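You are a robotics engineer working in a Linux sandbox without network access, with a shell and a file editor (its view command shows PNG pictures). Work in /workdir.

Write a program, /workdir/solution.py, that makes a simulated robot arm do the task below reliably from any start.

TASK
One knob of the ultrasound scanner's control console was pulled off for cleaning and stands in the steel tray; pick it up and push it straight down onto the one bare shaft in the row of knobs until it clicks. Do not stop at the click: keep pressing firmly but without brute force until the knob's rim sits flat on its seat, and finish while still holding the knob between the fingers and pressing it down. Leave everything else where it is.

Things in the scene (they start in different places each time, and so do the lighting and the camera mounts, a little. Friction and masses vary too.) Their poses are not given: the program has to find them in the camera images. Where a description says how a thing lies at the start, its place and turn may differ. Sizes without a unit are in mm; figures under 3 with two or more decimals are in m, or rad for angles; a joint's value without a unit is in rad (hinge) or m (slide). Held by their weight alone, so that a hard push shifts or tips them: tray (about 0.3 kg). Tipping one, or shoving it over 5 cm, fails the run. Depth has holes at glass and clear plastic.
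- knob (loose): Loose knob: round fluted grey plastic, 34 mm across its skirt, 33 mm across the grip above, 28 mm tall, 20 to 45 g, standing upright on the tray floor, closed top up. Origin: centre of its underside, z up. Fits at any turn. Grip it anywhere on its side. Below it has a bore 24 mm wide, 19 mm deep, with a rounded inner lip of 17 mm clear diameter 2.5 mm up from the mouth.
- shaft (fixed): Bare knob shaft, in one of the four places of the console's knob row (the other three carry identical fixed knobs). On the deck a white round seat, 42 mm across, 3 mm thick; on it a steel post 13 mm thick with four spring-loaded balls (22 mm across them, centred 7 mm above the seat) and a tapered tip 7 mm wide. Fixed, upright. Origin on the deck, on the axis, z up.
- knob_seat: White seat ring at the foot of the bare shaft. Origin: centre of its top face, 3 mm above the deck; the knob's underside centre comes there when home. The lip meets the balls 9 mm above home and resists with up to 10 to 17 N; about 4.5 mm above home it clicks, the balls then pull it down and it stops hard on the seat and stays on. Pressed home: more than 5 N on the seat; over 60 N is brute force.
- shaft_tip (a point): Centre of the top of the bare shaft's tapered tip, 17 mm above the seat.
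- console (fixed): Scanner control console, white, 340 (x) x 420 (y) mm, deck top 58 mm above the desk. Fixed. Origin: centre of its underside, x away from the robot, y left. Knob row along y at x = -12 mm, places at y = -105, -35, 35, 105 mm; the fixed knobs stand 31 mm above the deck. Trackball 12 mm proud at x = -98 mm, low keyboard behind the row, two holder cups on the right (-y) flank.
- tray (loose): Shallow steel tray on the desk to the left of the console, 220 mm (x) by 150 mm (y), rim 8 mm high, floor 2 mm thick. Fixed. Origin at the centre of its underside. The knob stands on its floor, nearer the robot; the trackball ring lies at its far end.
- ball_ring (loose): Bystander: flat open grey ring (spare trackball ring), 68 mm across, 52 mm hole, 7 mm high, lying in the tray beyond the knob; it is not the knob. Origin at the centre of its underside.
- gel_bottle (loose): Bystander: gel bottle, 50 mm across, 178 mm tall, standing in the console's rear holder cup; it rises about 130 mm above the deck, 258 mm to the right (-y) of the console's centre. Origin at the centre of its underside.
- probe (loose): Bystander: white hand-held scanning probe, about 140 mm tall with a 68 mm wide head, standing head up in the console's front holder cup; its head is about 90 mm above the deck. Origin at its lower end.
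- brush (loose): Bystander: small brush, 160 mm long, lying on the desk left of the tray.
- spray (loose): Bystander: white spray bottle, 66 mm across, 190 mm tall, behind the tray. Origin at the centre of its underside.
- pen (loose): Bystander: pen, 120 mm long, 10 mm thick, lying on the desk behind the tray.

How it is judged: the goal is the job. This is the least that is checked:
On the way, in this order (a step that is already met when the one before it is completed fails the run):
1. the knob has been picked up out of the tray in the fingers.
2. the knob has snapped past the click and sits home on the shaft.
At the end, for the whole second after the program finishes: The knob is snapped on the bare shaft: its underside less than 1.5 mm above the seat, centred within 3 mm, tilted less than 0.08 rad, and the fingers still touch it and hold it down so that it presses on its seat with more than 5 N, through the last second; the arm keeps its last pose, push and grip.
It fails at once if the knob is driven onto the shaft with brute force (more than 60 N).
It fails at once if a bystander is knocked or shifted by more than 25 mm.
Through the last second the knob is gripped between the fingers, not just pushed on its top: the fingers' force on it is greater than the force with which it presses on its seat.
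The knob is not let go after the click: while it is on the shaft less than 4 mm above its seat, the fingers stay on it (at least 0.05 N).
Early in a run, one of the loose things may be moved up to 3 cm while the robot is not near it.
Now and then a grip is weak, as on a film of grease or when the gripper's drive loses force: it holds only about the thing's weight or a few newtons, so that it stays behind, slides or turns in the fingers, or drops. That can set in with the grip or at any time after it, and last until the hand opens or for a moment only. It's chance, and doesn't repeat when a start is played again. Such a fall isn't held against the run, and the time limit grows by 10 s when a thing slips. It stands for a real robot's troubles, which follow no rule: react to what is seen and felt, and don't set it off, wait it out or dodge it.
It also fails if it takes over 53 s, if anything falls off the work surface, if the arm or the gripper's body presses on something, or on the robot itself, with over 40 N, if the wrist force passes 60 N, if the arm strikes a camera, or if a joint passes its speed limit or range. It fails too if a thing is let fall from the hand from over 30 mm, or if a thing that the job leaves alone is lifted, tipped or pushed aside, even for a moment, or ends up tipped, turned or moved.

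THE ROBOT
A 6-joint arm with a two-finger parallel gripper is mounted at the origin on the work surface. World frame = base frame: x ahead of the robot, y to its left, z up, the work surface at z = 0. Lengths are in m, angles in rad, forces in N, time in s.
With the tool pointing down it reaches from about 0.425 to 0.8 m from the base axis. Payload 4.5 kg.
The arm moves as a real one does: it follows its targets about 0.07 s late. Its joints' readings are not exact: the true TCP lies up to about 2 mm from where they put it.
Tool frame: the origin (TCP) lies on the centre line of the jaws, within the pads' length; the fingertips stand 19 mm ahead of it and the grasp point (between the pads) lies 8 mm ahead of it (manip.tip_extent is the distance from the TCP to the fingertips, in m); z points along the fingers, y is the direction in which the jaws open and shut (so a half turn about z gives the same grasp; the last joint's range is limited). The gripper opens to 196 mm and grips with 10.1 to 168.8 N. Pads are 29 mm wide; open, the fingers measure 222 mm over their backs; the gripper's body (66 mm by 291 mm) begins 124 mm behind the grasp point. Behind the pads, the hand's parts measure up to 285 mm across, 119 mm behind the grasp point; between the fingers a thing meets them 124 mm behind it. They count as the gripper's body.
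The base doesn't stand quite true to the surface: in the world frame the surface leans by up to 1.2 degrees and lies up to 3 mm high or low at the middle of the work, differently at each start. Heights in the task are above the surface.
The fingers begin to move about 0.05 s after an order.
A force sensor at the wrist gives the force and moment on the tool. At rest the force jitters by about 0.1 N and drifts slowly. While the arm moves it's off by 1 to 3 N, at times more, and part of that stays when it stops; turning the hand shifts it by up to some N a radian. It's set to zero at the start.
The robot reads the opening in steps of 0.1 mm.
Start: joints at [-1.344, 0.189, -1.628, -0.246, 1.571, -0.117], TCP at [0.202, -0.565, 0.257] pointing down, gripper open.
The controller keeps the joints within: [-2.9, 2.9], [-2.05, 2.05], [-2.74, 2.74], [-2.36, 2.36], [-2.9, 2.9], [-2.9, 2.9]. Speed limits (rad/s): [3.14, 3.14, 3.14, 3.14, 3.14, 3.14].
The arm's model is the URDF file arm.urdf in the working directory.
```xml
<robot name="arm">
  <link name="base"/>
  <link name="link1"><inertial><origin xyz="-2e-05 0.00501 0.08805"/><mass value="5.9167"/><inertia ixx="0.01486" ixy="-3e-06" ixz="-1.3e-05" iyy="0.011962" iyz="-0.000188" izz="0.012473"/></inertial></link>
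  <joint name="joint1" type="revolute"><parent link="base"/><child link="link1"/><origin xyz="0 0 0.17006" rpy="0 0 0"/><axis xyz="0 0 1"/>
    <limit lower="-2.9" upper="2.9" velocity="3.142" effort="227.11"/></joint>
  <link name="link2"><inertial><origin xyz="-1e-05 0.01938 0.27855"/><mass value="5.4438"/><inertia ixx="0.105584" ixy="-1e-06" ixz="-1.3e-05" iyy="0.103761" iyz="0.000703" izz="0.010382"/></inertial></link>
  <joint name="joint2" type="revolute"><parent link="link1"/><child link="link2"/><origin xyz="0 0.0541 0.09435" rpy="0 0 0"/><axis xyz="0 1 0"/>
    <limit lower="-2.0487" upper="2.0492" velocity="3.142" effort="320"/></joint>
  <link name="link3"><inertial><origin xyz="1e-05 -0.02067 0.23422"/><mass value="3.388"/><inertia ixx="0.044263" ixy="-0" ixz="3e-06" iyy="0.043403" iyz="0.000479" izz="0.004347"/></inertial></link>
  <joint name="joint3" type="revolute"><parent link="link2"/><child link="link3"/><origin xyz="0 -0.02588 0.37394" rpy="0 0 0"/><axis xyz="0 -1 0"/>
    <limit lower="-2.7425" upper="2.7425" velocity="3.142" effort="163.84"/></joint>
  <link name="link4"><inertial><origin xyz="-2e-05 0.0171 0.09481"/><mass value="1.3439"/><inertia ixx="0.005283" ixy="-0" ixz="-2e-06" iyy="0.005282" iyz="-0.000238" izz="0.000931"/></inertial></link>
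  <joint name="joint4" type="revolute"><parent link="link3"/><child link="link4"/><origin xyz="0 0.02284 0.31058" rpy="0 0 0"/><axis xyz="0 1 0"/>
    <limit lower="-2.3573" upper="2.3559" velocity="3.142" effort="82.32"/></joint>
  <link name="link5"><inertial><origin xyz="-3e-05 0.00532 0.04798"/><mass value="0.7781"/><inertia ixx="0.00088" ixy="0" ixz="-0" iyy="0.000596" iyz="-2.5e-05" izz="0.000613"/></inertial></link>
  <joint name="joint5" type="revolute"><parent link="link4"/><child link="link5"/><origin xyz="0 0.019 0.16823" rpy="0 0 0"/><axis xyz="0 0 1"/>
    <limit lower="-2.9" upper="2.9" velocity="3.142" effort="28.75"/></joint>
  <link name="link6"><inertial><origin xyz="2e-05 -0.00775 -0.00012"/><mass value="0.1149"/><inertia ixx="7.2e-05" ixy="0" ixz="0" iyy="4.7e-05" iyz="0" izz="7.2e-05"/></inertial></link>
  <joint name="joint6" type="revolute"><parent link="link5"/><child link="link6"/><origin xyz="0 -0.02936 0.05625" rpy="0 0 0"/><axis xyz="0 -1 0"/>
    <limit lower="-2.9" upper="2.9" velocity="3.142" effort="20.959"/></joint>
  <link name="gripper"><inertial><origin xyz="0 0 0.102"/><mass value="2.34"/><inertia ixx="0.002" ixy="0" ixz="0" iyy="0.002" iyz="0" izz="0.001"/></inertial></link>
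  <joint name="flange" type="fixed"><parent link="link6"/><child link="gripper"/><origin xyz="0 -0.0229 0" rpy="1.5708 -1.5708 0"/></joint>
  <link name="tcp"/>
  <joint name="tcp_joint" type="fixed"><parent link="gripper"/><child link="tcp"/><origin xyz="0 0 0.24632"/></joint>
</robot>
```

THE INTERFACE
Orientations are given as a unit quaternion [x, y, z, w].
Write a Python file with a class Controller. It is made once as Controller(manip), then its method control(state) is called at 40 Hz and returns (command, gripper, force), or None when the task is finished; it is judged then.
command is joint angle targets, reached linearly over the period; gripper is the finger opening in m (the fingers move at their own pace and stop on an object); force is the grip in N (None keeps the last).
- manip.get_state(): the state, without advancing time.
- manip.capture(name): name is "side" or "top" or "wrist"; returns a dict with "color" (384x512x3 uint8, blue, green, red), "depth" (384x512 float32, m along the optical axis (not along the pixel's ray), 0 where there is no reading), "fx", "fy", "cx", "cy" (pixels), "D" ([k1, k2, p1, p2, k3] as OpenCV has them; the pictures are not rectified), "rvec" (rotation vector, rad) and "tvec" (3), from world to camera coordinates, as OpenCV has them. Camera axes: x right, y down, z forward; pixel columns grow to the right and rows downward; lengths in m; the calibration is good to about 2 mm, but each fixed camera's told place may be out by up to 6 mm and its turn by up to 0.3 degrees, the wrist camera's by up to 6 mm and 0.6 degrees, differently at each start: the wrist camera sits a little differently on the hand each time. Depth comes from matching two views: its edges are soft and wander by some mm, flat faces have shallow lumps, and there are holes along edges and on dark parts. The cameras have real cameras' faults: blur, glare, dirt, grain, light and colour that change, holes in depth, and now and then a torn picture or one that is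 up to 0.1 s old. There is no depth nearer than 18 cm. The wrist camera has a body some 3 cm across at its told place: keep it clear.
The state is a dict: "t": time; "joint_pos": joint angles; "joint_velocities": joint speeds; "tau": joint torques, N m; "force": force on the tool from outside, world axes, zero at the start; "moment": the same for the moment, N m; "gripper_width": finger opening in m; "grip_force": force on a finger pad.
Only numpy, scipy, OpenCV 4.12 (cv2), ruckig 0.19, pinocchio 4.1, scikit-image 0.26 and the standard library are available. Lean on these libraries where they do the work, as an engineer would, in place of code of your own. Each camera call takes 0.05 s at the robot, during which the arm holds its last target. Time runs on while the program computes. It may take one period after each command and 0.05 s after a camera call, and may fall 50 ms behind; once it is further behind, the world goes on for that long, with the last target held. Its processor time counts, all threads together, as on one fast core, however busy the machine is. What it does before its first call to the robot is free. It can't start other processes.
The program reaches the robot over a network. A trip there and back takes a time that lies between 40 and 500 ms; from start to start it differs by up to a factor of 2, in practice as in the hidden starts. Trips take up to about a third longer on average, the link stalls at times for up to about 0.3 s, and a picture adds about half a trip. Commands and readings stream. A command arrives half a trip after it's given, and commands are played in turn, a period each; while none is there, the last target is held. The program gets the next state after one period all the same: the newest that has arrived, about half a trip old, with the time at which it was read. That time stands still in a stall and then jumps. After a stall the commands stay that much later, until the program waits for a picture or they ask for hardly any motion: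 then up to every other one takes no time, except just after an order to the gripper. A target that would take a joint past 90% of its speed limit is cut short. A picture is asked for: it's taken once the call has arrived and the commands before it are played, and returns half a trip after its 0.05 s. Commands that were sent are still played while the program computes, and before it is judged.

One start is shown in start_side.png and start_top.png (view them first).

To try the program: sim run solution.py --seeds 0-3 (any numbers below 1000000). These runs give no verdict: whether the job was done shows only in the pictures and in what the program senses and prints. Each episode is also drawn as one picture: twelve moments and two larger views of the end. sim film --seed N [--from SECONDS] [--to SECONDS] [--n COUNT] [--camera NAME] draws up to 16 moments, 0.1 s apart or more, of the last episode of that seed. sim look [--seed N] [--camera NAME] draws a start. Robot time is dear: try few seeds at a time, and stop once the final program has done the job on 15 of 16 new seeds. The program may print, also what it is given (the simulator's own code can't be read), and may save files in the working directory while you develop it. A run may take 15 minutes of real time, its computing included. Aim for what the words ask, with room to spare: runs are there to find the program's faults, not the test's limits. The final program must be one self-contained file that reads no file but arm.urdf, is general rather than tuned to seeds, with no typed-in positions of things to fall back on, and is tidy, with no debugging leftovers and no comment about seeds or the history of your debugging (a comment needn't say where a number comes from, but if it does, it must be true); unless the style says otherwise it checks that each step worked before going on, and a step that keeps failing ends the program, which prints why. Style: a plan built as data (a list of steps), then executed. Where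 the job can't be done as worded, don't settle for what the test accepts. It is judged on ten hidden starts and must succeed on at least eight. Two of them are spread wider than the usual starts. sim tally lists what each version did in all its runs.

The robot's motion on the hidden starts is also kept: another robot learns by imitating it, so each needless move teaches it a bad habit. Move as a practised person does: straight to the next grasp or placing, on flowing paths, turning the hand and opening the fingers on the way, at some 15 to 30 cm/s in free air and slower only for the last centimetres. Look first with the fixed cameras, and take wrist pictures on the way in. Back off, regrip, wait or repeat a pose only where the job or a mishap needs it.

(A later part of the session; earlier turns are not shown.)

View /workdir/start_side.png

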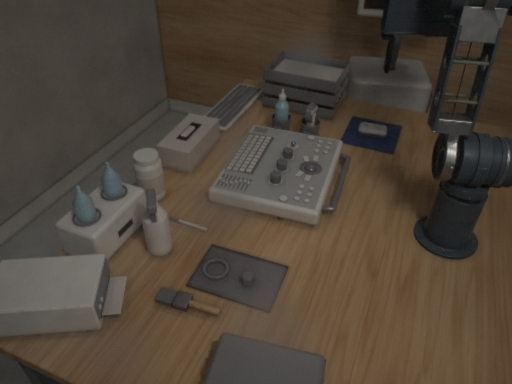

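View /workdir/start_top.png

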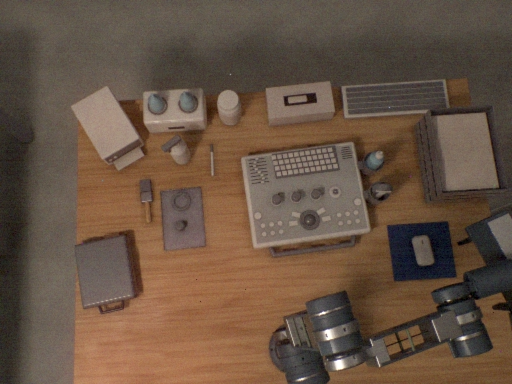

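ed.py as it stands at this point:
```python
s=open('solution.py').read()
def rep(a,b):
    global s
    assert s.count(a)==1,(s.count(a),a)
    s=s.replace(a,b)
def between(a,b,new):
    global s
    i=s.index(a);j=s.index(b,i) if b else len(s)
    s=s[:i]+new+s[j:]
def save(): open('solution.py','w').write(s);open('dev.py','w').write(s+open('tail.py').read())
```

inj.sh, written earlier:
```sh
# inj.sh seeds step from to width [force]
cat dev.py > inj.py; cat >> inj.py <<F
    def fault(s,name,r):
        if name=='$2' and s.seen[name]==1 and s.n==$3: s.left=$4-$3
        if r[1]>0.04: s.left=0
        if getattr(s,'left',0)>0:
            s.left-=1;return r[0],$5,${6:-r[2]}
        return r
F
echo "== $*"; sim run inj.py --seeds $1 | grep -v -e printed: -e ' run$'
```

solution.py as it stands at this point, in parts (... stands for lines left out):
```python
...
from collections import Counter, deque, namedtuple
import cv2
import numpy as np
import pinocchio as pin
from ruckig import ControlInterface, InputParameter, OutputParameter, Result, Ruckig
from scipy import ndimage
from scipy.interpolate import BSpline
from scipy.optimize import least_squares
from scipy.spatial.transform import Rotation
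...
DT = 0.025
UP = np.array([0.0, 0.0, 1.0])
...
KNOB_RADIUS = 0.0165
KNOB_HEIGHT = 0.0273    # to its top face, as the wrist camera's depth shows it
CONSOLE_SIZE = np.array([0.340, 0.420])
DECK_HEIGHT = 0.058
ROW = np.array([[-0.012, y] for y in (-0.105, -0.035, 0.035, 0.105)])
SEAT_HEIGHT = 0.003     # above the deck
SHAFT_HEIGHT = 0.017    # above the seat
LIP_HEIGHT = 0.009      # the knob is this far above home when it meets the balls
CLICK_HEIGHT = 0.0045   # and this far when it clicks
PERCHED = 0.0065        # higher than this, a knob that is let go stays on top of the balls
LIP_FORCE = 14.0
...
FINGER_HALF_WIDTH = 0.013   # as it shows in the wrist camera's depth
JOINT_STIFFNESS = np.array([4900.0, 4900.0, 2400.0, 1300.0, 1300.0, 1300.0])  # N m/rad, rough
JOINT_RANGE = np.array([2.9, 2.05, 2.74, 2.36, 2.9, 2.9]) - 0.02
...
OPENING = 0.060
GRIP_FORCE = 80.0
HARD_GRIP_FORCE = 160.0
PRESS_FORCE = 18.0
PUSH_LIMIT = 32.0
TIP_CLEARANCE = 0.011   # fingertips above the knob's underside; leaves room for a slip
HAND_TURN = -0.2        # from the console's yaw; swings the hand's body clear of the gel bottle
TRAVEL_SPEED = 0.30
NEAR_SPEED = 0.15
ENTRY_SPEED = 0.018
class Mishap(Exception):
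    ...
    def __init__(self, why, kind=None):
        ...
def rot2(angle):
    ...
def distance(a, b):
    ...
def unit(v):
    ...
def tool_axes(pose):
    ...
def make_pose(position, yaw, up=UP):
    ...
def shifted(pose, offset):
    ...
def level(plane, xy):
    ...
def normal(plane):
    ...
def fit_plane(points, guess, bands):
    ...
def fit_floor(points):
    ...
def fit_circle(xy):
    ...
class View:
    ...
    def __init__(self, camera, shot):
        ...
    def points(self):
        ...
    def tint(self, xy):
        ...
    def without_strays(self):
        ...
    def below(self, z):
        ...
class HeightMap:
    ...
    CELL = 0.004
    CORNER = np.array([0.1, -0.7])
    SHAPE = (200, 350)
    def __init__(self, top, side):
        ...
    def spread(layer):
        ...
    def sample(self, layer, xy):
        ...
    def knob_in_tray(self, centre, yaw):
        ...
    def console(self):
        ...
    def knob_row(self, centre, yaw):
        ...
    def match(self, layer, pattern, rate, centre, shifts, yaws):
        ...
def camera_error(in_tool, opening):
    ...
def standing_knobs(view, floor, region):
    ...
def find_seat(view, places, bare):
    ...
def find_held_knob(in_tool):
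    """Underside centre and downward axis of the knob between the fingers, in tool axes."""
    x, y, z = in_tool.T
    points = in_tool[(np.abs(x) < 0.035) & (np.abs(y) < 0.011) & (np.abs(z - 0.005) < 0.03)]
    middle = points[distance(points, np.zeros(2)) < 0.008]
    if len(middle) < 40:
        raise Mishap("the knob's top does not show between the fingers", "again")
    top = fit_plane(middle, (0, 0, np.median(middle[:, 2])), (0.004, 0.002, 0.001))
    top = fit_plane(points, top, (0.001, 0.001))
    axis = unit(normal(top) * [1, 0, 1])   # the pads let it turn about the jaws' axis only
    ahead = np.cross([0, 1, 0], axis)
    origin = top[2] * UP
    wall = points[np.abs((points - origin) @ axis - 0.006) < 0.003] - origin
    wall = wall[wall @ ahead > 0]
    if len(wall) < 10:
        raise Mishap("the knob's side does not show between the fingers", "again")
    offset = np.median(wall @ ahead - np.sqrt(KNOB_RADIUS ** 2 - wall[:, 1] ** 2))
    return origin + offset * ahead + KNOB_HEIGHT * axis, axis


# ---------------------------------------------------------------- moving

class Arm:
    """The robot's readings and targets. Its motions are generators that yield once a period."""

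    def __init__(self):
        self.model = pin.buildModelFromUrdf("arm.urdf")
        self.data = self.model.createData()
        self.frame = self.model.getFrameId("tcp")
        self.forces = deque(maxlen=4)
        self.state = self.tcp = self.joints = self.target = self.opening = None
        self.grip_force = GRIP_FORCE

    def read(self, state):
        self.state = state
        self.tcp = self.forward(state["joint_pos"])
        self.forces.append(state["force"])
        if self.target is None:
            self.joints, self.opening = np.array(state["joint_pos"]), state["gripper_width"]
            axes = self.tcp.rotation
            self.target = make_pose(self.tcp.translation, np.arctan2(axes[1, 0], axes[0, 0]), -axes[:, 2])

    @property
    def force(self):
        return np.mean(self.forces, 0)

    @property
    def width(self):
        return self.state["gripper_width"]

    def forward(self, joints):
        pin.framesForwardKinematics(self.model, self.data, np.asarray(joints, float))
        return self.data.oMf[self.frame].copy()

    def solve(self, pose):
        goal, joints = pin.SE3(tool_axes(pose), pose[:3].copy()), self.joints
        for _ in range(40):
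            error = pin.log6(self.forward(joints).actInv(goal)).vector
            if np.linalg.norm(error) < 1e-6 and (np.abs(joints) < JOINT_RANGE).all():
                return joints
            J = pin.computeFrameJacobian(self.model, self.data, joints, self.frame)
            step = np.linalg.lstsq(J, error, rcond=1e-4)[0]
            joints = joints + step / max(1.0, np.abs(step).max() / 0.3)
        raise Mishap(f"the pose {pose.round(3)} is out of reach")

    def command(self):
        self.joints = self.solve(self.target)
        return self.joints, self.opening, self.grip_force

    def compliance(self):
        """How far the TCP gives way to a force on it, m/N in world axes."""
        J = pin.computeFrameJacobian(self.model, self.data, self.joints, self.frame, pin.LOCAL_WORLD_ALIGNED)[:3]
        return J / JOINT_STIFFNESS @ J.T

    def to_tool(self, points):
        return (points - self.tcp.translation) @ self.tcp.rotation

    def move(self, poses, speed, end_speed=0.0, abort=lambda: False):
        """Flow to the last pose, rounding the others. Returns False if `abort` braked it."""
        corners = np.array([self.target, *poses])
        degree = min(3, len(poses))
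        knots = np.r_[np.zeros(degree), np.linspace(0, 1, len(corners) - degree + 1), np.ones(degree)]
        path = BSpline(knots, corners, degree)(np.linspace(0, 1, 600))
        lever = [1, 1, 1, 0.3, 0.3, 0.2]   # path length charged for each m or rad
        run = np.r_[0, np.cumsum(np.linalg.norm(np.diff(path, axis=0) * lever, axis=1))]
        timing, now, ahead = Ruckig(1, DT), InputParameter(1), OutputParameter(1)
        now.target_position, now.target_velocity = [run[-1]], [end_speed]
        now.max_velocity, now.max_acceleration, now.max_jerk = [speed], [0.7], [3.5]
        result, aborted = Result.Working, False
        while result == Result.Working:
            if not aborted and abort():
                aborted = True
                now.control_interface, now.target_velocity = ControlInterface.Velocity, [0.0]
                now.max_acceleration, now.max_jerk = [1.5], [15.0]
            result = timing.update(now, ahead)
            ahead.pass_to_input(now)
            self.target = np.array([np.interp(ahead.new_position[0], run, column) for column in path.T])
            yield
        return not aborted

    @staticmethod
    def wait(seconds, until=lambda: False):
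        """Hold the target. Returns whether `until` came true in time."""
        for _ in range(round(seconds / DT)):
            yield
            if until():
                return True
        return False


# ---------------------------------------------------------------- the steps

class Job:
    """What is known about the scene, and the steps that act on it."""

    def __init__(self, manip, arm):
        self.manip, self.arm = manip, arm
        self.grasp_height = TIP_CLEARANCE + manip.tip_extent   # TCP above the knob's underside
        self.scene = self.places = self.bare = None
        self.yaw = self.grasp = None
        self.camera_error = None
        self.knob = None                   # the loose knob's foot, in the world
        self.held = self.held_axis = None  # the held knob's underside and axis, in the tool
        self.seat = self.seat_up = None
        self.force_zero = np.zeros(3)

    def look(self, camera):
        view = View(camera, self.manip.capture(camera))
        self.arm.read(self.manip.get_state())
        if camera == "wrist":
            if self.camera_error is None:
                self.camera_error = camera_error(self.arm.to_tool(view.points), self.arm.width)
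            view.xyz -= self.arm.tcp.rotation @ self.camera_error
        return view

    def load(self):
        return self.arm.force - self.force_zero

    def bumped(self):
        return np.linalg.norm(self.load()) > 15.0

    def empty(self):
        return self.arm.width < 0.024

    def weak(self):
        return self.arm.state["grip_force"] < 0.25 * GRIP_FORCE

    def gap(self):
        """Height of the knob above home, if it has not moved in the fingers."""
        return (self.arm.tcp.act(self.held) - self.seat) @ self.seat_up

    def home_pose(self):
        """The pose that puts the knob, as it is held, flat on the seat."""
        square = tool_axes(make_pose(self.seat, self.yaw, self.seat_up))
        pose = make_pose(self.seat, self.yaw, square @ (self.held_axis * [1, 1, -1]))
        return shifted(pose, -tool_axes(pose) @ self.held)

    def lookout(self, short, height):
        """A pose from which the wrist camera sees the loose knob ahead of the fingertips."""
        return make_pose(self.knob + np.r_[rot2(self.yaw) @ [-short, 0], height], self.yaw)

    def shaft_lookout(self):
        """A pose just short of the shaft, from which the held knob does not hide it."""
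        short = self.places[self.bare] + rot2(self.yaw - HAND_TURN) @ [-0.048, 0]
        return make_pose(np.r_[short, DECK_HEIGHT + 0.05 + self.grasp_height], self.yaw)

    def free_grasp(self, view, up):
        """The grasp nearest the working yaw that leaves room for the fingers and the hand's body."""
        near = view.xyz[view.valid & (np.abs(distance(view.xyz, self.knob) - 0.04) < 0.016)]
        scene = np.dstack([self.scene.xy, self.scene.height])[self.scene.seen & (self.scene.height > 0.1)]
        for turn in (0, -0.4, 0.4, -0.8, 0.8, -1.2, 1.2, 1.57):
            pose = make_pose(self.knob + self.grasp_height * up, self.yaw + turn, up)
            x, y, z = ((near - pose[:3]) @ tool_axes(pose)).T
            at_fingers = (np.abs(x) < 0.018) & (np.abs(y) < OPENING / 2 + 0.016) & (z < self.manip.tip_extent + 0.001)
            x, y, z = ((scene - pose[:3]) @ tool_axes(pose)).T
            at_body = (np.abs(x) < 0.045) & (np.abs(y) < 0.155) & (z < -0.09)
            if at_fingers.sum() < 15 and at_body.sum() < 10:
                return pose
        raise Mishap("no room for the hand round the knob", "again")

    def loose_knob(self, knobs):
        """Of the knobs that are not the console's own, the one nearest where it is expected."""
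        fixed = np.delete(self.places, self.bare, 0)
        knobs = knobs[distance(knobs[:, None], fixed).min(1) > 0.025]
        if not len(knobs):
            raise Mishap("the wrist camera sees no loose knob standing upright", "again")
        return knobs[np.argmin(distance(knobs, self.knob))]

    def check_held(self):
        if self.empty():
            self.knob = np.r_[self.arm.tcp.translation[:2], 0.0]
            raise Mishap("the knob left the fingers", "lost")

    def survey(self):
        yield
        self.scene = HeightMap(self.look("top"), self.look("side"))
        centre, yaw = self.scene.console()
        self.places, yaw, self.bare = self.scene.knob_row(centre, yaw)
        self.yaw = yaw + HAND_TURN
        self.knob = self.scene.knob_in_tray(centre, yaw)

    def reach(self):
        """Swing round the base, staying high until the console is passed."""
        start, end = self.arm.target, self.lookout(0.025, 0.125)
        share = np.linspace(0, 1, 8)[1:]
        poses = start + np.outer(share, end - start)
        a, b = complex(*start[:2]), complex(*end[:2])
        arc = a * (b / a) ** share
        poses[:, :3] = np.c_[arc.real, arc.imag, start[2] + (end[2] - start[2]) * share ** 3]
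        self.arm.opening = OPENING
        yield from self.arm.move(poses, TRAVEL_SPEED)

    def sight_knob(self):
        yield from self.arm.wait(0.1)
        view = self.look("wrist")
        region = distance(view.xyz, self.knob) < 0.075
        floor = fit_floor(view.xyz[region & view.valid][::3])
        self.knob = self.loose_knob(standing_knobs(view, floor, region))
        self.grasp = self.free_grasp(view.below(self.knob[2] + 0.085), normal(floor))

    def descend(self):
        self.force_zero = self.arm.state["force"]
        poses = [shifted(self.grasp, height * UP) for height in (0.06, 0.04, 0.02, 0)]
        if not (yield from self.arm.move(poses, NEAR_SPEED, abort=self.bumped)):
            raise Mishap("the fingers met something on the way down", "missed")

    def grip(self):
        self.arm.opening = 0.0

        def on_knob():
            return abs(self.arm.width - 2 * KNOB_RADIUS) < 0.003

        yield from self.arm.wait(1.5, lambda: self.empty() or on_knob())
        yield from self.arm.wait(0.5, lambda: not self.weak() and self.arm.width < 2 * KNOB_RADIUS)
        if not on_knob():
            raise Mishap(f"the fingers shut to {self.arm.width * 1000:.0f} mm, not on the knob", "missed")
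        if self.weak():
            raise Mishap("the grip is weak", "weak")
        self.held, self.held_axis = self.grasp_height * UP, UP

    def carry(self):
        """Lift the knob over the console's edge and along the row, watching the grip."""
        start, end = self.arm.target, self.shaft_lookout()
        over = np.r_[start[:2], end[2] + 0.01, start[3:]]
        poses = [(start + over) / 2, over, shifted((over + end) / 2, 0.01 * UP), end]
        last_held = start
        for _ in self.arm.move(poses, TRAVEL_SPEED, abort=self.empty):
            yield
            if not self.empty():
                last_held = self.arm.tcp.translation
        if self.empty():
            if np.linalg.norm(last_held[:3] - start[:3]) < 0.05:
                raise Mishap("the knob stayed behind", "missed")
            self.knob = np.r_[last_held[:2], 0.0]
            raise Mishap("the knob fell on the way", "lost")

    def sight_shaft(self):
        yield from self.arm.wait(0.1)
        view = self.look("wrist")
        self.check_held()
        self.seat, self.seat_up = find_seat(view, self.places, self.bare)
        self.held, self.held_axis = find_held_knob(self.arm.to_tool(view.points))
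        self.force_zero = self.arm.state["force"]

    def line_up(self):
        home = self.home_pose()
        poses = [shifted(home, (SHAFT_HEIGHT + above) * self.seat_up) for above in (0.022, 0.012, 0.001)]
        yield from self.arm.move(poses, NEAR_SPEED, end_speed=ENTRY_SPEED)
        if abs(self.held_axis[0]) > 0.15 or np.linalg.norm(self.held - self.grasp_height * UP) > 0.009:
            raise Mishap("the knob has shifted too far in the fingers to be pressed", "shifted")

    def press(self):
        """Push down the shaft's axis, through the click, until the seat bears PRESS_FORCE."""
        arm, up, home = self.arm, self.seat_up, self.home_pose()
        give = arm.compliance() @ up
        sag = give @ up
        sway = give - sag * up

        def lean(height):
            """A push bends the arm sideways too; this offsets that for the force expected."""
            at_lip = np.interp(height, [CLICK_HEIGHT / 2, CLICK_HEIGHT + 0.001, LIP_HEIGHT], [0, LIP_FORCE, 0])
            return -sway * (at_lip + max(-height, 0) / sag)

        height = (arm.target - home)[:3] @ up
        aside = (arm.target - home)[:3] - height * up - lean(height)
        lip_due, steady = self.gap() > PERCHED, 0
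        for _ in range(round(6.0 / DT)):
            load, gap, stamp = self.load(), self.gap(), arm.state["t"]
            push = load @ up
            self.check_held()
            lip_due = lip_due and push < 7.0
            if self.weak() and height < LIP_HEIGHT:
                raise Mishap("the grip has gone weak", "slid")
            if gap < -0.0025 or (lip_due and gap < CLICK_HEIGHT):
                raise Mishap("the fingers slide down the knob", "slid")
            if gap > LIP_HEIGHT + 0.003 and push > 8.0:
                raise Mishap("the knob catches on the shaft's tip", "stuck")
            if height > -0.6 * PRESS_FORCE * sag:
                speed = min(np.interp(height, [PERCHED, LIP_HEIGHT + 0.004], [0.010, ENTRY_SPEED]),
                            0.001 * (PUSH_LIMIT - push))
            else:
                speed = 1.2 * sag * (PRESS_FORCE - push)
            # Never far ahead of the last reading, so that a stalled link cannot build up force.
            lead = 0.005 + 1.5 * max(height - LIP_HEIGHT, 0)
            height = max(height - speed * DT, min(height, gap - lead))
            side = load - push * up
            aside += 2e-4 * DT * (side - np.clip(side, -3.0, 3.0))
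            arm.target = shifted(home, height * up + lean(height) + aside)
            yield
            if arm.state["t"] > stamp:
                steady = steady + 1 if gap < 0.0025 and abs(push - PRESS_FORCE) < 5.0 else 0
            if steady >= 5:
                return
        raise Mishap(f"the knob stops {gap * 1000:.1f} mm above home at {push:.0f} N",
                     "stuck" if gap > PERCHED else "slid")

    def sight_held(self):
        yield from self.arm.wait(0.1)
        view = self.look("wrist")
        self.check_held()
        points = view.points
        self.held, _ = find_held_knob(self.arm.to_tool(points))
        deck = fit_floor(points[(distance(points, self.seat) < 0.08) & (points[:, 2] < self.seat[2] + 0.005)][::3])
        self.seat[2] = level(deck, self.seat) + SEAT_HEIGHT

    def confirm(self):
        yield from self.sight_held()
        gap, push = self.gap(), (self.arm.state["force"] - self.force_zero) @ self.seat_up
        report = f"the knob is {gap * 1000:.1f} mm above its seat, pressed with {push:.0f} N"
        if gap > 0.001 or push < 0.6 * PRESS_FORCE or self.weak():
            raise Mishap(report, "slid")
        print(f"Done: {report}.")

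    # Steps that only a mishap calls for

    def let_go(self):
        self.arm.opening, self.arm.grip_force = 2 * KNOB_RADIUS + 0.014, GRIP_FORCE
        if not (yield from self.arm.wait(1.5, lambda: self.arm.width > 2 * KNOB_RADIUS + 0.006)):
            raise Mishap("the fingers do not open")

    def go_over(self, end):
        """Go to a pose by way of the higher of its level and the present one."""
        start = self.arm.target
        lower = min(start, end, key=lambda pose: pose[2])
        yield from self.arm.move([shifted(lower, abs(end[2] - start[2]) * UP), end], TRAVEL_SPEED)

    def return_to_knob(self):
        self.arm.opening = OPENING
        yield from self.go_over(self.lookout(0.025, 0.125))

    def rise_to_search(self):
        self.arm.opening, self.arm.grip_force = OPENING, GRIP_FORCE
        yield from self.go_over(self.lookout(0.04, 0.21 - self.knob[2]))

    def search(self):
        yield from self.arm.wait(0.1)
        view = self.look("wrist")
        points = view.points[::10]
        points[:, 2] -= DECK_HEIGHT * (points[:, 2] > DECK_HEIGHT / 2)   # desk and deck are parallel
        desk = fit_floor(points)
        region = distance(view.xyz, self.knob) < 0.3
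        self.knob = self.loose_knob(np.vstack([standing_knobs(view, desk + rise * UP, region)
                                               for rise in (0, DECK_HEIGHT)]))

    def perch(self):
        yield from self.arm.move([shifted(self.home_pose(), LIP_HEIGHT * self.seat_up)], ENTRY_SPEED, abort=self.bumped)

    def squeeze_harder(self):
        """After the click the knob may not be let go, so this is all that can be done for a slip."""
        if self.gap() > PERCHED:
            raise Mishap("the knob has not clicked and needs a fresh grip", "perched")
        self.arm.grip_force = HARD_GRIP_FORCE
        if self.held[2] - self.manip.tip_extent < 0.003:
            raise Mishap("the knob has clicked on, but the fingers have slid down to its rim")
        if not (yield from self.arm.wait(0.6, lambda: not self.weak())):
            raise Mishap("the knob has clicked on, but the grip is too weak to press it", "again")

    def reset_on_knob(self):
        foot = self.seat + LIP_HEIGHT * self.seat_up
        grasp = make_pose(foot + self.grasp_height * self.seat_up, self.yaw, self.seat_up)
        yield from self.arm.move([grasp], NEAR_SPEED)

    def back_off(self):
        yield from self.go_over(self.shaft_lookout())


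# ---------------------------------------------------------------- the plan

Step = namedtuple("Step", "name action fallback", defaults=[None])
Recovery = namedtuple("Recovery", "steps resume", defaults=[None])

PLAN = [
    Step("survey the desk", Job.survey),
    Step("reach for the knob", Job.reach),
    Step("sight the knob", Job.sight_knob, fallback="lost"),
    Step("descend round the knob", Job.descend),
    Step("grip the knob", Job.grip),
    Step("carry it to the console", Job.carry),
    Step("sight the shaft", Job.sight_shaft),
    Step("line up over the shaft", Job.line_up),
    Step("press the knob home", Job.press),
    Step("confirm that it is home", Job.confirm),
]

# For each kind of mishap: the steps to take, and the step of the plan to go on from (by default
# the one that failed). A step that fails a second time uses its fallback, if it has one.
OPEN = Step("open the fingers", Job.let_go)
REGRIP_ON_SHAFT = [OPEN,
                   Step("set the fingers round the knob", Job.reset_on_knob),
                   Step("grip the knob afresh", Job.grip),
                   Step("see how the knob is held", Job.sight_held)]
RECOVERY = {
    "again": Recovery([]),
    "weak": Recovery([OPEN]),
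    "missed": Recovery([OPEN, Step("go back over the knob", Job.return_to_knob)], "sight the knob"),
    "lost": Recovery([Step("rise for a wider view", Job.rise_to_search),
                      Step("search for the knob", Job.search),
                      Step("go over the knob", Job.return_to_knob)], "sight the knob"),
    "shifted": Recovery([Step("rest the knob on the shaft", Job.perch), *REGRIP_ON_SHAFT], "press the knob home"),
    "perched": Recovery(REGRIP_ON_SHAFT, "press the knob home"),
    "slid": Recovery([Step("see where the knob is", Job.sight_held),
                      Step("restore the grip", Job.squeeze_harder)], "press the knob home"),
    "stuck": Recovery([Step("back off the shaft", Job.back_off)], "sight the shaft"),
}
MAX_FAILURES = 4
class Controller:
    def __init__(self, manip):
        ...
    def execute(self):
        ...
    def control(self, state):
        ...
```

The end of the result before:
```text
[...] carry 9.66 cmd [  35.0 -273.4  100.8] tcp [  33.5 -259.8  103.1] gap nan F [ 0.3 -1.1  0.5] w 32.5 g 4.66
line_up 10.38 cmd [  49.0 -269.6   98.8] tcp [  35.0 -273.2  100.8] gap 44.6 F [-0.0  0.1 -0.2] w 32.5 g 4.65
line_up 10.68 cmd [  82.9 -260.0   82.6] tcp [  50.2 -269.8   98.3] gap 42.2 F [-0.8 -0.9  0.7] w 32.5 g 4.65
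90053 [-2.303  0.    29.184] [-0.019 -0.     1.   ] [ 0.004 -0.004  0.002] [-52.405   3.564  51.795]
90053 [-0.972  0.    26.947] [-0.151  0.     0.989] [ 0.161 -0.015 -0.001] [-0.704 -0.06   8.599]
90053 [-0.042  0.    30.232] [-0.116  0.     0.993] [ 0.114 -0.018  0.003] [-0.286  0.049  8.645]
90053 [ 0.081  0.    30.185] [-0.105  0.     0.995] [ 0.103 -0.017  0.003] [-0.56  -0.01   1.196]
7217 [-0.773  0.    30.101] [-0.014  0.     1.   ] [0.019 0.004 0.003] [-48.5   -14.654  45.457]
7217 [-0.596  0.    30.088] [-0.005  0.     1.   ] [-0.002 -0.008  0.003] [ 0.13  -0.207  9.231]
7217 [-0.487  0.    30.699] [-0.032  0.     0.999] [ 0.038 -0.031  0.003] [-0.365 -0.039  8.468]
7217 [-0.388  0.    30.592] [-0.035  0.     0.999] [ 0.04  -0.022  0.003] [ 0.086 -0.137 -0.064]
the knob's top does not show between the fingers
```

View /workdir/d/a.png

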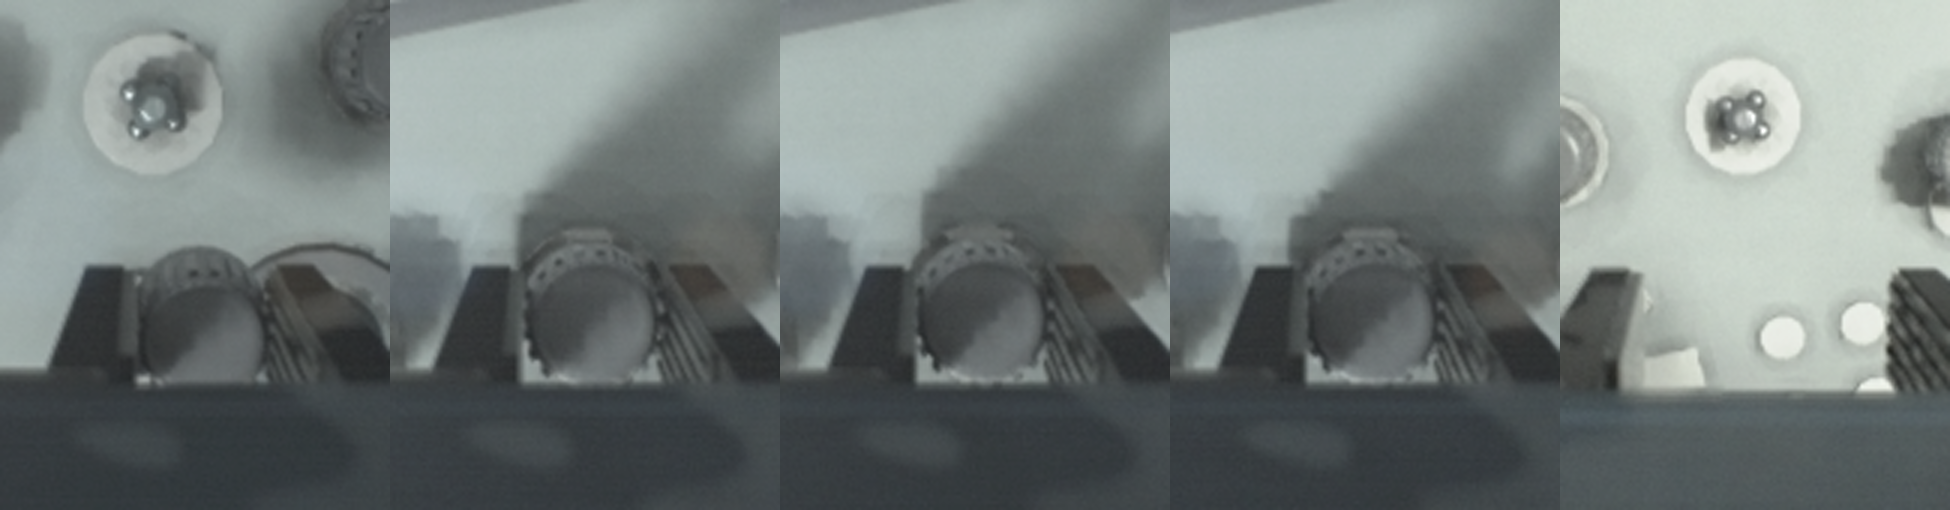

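```bash
cd /workdir; python3 - <<'E'
from ed import *
rep("self.held, _ = find_held_knob","self.held, self.held_axis = find_held_knob")
rep('''    def back_off''','''    def square_up(self):
        """Turn the hand about the knob's underside until the knob stands square to the seat."""
        yield from self.arm.move([shifted(self.home_pose(), max(self.gap(), 0) * self.seat_up)], NEAR_SPEED / 2)

    def back_off''')
rep('''        report = f"the knob is {gap * 1000:.1f} mm above its seat, pressed with {push:.0f} N"
        if gap > 0.001 or''','''        tilt = np.linalg.norm(np.cross(self.arm.tcp.rotation @ self.held_axis, self.seat_up))
        report = f"the knob is {gap * 1000:.1f} mm above its seat, tilted {tilt:.3f} rad, pressed with {push:.0f} N"
        if gap > 0.001 or tilt > 0.05 or''')
rep('''REGRIP_ON_SHAFT = [''','''SQUARE = Step("square the knob up", Job.square_up)
REGRIP_ON_SHAFT = [''')
rep('''Step("see how the knob is held", Job.sight_held)]''','''Step("see how the knob is held", Job.sight_held),
                   SQUARE]''')
rep('''Job.squeeze_harder)], "press''','''Job.squeeze_harder), SQUARE], "press''')
rep('''NEAR_SPEED, end_speed=ENTRY_SPEED)
''','''NEAR_SPEED, end_speed=ENTRY_SPEED, abort=self.empty)
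        self.check_held()
''')
save()
E
bash inj.sh 51 press 20 900 0.0335;  bash inj.sh 56 press 22 900 0.0335; bash inj.sh 57 press 48 70 0.0326
```

View /workdir/pics/film_43_53.png

```text
== 51 press 20 900 0.0335
seed 51: ran (18.14 s, 0.15 s of it while the program computed)
  peaks (forces smoothed over 0.04 s; joint_speed as a share of its limit): {'wrist_N': 16.01, 'joint_speed': 0.29}
    cam [ 0.0026 -0.0014  0.    ] held [-0.0019  0.      0.0293] [-0.0166 -0.      0.9999] seat [ 0.536  -0.0085  0.0572] [-0.0153  0.      0.9999] [0.0019 0.001 ] 2
    Trying to press the knob home: the grip has gone weak.
    Trying to restore the grip: the knob has not clicked and needs a fresh grip.
    Done: the knob is 0.1 mm above its seat, tilted 0.003 rad, pressed with 15 N.
    survey@0.0 reach@0.0 sight_knob@5.3 descend@5.4 grip@7.1 carry@7.6 sight_shaft@9.8 line_up@9.9 press@11.0 sight_held@11.9 let_go@12.0 reset_on_knob@12.7 grip@13.1 sight_held@13.5 square_up@13.6 press@14.5 confirm@16.2 None@16.4 | key 90053
seed 51 drawn, picture: /workdir/pics/film_45_51.png
== 56 press 22 900 0.0335
seed 56: ran (23.67 s, 0.1 s of it while the program computed)
  peaks (forces smoothed over 0.04 s; joint_speed as a share of its limit): {'wrist_N': 29.65, 'joint_speed': 0.24}
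    Trying to carry it to the console: the knob stayed behind.
    cam [0.0045 0.0026 0.    ] held [-0.0015  0.      0.0303] [-0.0024  0.      1.    ] seat [ 0.571  -0.1126  0.0652] [0.002  0.0062 1.    ] [-0.0017  0.0062] 1
    Trying to press the knob home: the grip has gone weak.
    Trying to restore the grip: the knob has not clicked and needs a fresh grip.
    Done: the knob is 0.0 mm above its seat, tilted 0.003 rad, pressed with 17 N.
    survey@0.0 reach@0.0 sight_knob@5.2 descend@5.3 grip@6.7 carry@7.2 let_go@8.3 return_to_knob@9.0 sight_knob@10.1 descend@10.3 grip@11.8 carry@12.2 sight_shaft@14.8 line_up@14.9 press@16.0 sight_held@16.9 let_go@17.0 reset_on_knob@17.7 grip@18.0 sight_held@18.5 square_up@18.6 press@19.8 confirm@21.7 None@21.8 | key 934
seed 56 drawn, picture: /workdir/pics/film_46_56.png
== 57 press 48 70 0.0326
seed 57: ran (15.88 s, 0.09 s of it while the program computed)
  peaks (forces smoothed over 0.04 s; joint_speed as a share of its limit): {'wrist_N': 20.4, 'joint_speed': 0.33}
    cam [0.0022 0.0001 0.    ] held [-0.0003  0.      0.0293] [-0.0121  0.      0.9999] seat [ 0.4582 -0.1612  0.0633] [-0.0094 -0.0161  0.9998] [-0.0022  0.0031] 0
    Trying to press the knob home: the grip has gone weak.
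    Done: the knob is 0.0 mm above its seat, tilted 0.004 rad, pressed with 21 N.
    survey@0.0 reach@0.0 sight_knob@5.2 descend@5.2 grip@6.6 carry@7.1 sight_shaft@9.8 line_up@9.9 press@10.9 sight_held@12.4 squeeze_harder@12.5 square_up@13.3 press@13.7 confirm@14.1 None@14.2 | key 90905
seed 57 drawn, picture: /workdir/pics/film_47_57.png
```

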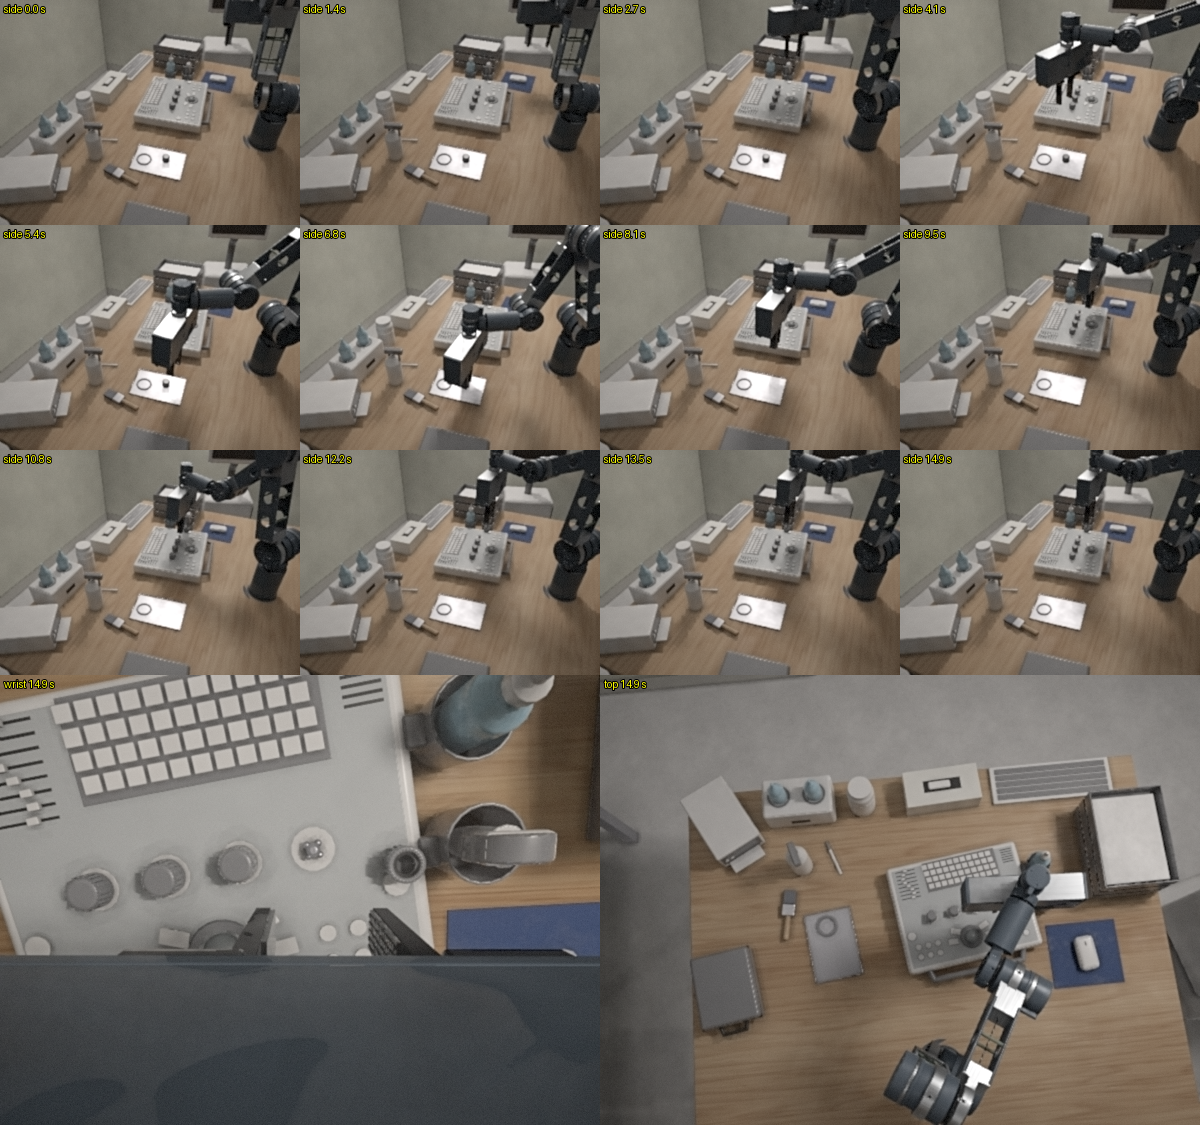

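```bash
cd /workdir; bash inj.sh 20 carry 0 22 0.036; python3 - <<'E'
import re
s=open('solution.py').read()
for n in set(re.findall(r'def (\w+)',s)+re.findall(r'^([A-Z_]+) =',s,re.M)):
    if len(re.findall(r'\b'+n+r'\b',s))<2: print('unused',n)
print(max(map(len,s.splitlines())),len(s.splitlines()))
E
sed -n 1,62p solution.py; sim run solution.py --seeds 1000-1007 | grep -v printed:
```

```text
== 20 carry 0 22 0.036
seed 20: ran (22.67 s, 0.15 s of it while the program computed)
  peaks (forces smoothed over 0.04 s; joint_speed as a share of its limit): {'wrist_N': 19.33, 'joint_speed': 0.35}
    Trying to carry it to the console: the knob fell on the way.
    cam [-0.0005  0.001   0.    ] held [0.0007 0.     0.0293] [-0.0083  0.      1.    ] seat [ 0.4646 -0.2142  0.0681] [-0.0101  0.0016  0.9999] [-0.0091  0.0086] 0
    Trying to press the knob home: the grip has gone weak.
    Trying to restore the grip: the knob has not clicked and needs a fresh grip.
    Done: the knob is 0.1 mm above its seat, tilted 0.004 rad, pressed with 15 N.
    survey@0.0 reach@0.0 sight_knob@4.7 descend@4.8 grip@6.3 carry@6.7 rise_to_search@7.8 search@9.0 return_to_knob@9.1 sight_knob@10.3 descend@10.4 grip@11.8 carry@12.2 sight_shaft@14.9 line_up@15.0 press@15.9 sight_held@16.5 let_go@16.6 reset_on_knob@17.1 grip@17.4 sight_held@17.7 square_up@17.8 press@18.9 confirm@21.0 None@21.1 | key 59047
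seed 20 drawn, picture: /workdir/pics/film_48_20.png
unused control
120 799
"""Pick the loose knob out of the tray and press it home on the console's bare shaft.

The fixed cameras give rough places. The wrist camera refines them on the way in; it sees
the held knob and the shaft in one picture, so its mounting error largely cancels.
The job is the list PLAN at the end of the file; RECOVERY lists the steps for each mishap.

A pose is [x, y, z, tilt_x, tilt_y, yaw] of the TCP; zero tilt points straight down.
A plane is [a, b, c] with z = a x + b y + c. Units are m, rad, N and s.
"""
from collections import Counter, deque, namedtuple

import cv2
import numpy as np
import pinocchio as pin
from ruckig import ControlInterface, InputParameter, OutputParameter, Result, Ruckig
from scipy import ndimage
from scipy.interpolate import BSpline
from scipy.optimize import least_squares
from scipy.spatial.transform import Rotation

cv2.setNumThreads(1)

DT = 0.025
UP = np.array([0.0, 0.0, 1.0])

# The things
KNOB_RADIUS = 0.0165
KNOB_HEIGHT = 0.0273    # to its top face, as the wrist camera's depth shows it
CONSOLE_SIZE = np.array([0.340, 0.420])
DECK_HEIGHT = 0.058
ROW = np.array([[-0.012, y] for y in (-0.105, -0.035, 0.035, 0.105)])
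SEAT_HEIGHT = 0.003     # above the deck
SHAFT_HEIGHT = 0.017    # above the seat
LIP_HEIGHT = 0.009      # the knob is this far above home when it meets the balls
CLICK_HEIGHT = 0.0045   # and this far when it clicks
PERCHED = 0.0065        # higher than this, a knob that is let go stays on top of the balls
LIP_FORCE = 14.0

# The robot
FINGER_HALF_WIDTH = 0.013   # as it shows in the wrist camera's depth
JOINT_STIFFNESS = np.array([4900.0, 4900.0, 2400.0, 1300.0, 1300.0, 1300.0])  # N m/rad, rough
JOINT_RANGE = np.array([2.9, 2.05, 2.74, 2.36, 2.9, 2.9]) - 0.02

# How the job is done
OPENING = 0.060
GRIP_FORCE = 80.0
HARD_GRIP_FORCE = 160.0
PRESS_FORCE = 18.0
PUSH_LIMIT = 32.0
TIP_CLEARANCE = 0.011   # fingertips above the knob's underside; leaves room for a slip
HAND_TURN = -0.2        # from the console's yaw; swings the hand's body clear of the gel bottle
TRAVEL_SPEED = 0.30
NEAR_SPEED = 0.15
ENTRY_SPEED = 0.018


class Mishap(Exception):
    """A step did not work. `kind` selects the recovery; without one the program ends."""

    def __init__(self, why, kind=None):
        super().__init__(why)
        self.kind = kind
seed 1000: ran (15.05 s, 0.07 s of it while the program computed)
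  peaks (forces smoothed over 0.04 s; joint_speed as a share of its limit): {'wrist_N': 25.25, 'joint_speed': 0.28}
    Done: the knob is 0.0 mm above its seat, tilted 0.002 rad, pressed with 23 N.
seed 1001: ran (14.36 s, 0.07 s of it while the program computed)
  peaks (forces smoothed over 0.04 s; joint_speed as a share of its limit): {'wrist_N': 25.15, 'joint_speed': 0.32}
    Done: the knob is -0.1 mm above its seat, tilted 0.005 rad, pressed with 24 N.
seed 1002: ran (13.73 s, 0.07 s of it while the program computed)
  peaks (forces smoothed over 0.04 s; joint_speed as a share of its limit): {'wrist_N': 27.04, 'joint_speed': 0.21}
    Done: the knob is -0.1 mm above its seat, tilted 0.003 rad, pressed with 24 N.
seed 1003: ran (14.3 s, 0.07 s of it while the program computed)
  peaks (forces smoothed over 0.04 s; joint_speed as a share of its limit): {'wrist_N': 25.9, 'joint_speed': 0.26}
    Done: the knob is -0.2 mm above its seat, tilted 0.004 rad, pressed with 21 N.
seed 1004: ran (15.97 s, 0.07 s of it while the program computed)
  peaks (forces smoothed over 0.04 s; joint_speed as a share of its limit): {'wrist_N': 32.67, 'joint_speed': 0.21}
    Done: the knob is -0.1 mm above its seat, tilted 0.016 rad, pressed with 12 N.
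seed 1005: ran (14.2 s, 0.07 s of it while the program computed)
  peaks (forces smoothed over 0.04 s; joint_speed as a share of its limit): {'wrist_N': 18.98, 'joint_speed': 0.31}
    Done: the knob is -0.0 mm above its seat, tilted 0.004 rad, pressed with 18 N.
seed 1006: ran (14.15 s, 0.07 s of it while the program computed)
  peaks (forces smoothed over 0.04 s; joint_speed as a share of its limit): {'wrist_N': 25.37, 'joint_speed': 0.35}
    Done: the knob is -0.1 mm above its seat, tilted 0.013 rad, pressed with 15 N.
seed 1007: ran (13.67 s, 0.07 s of it while the program computed)
  peaks (forces smoothed over 0.04 s; joint_speed as a share of its limit): {'wrist_N': 18.58, 'joint_speed': 0.33}
    Done: the knob is -0.2 mm above its seat, tilted 0.009 rad, pressed with 18 N.
seed 1000 drawn, picture: /workdir/pics/film_56_1000.png
seed 1001 drawn, picture: /workdir/pics/film_56_1001.png
seed 1002 drawn, picture: /workdir/pics/film_56_1002.png
seed 1003 drawn, picture: /workdir/pics/film_56_1003.png
seed 1004 drawn, picture: /workdir/pics/film_56_1004.png
seed 1005 drawn, picture: /workdir/pics/film_56_1005.png
seed 1006 drawn, picture: /workdir/pics/film_56_1006.png
seed 1007 drawn, picture: /workdir/pics/film_56_1007.png
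8 run
```

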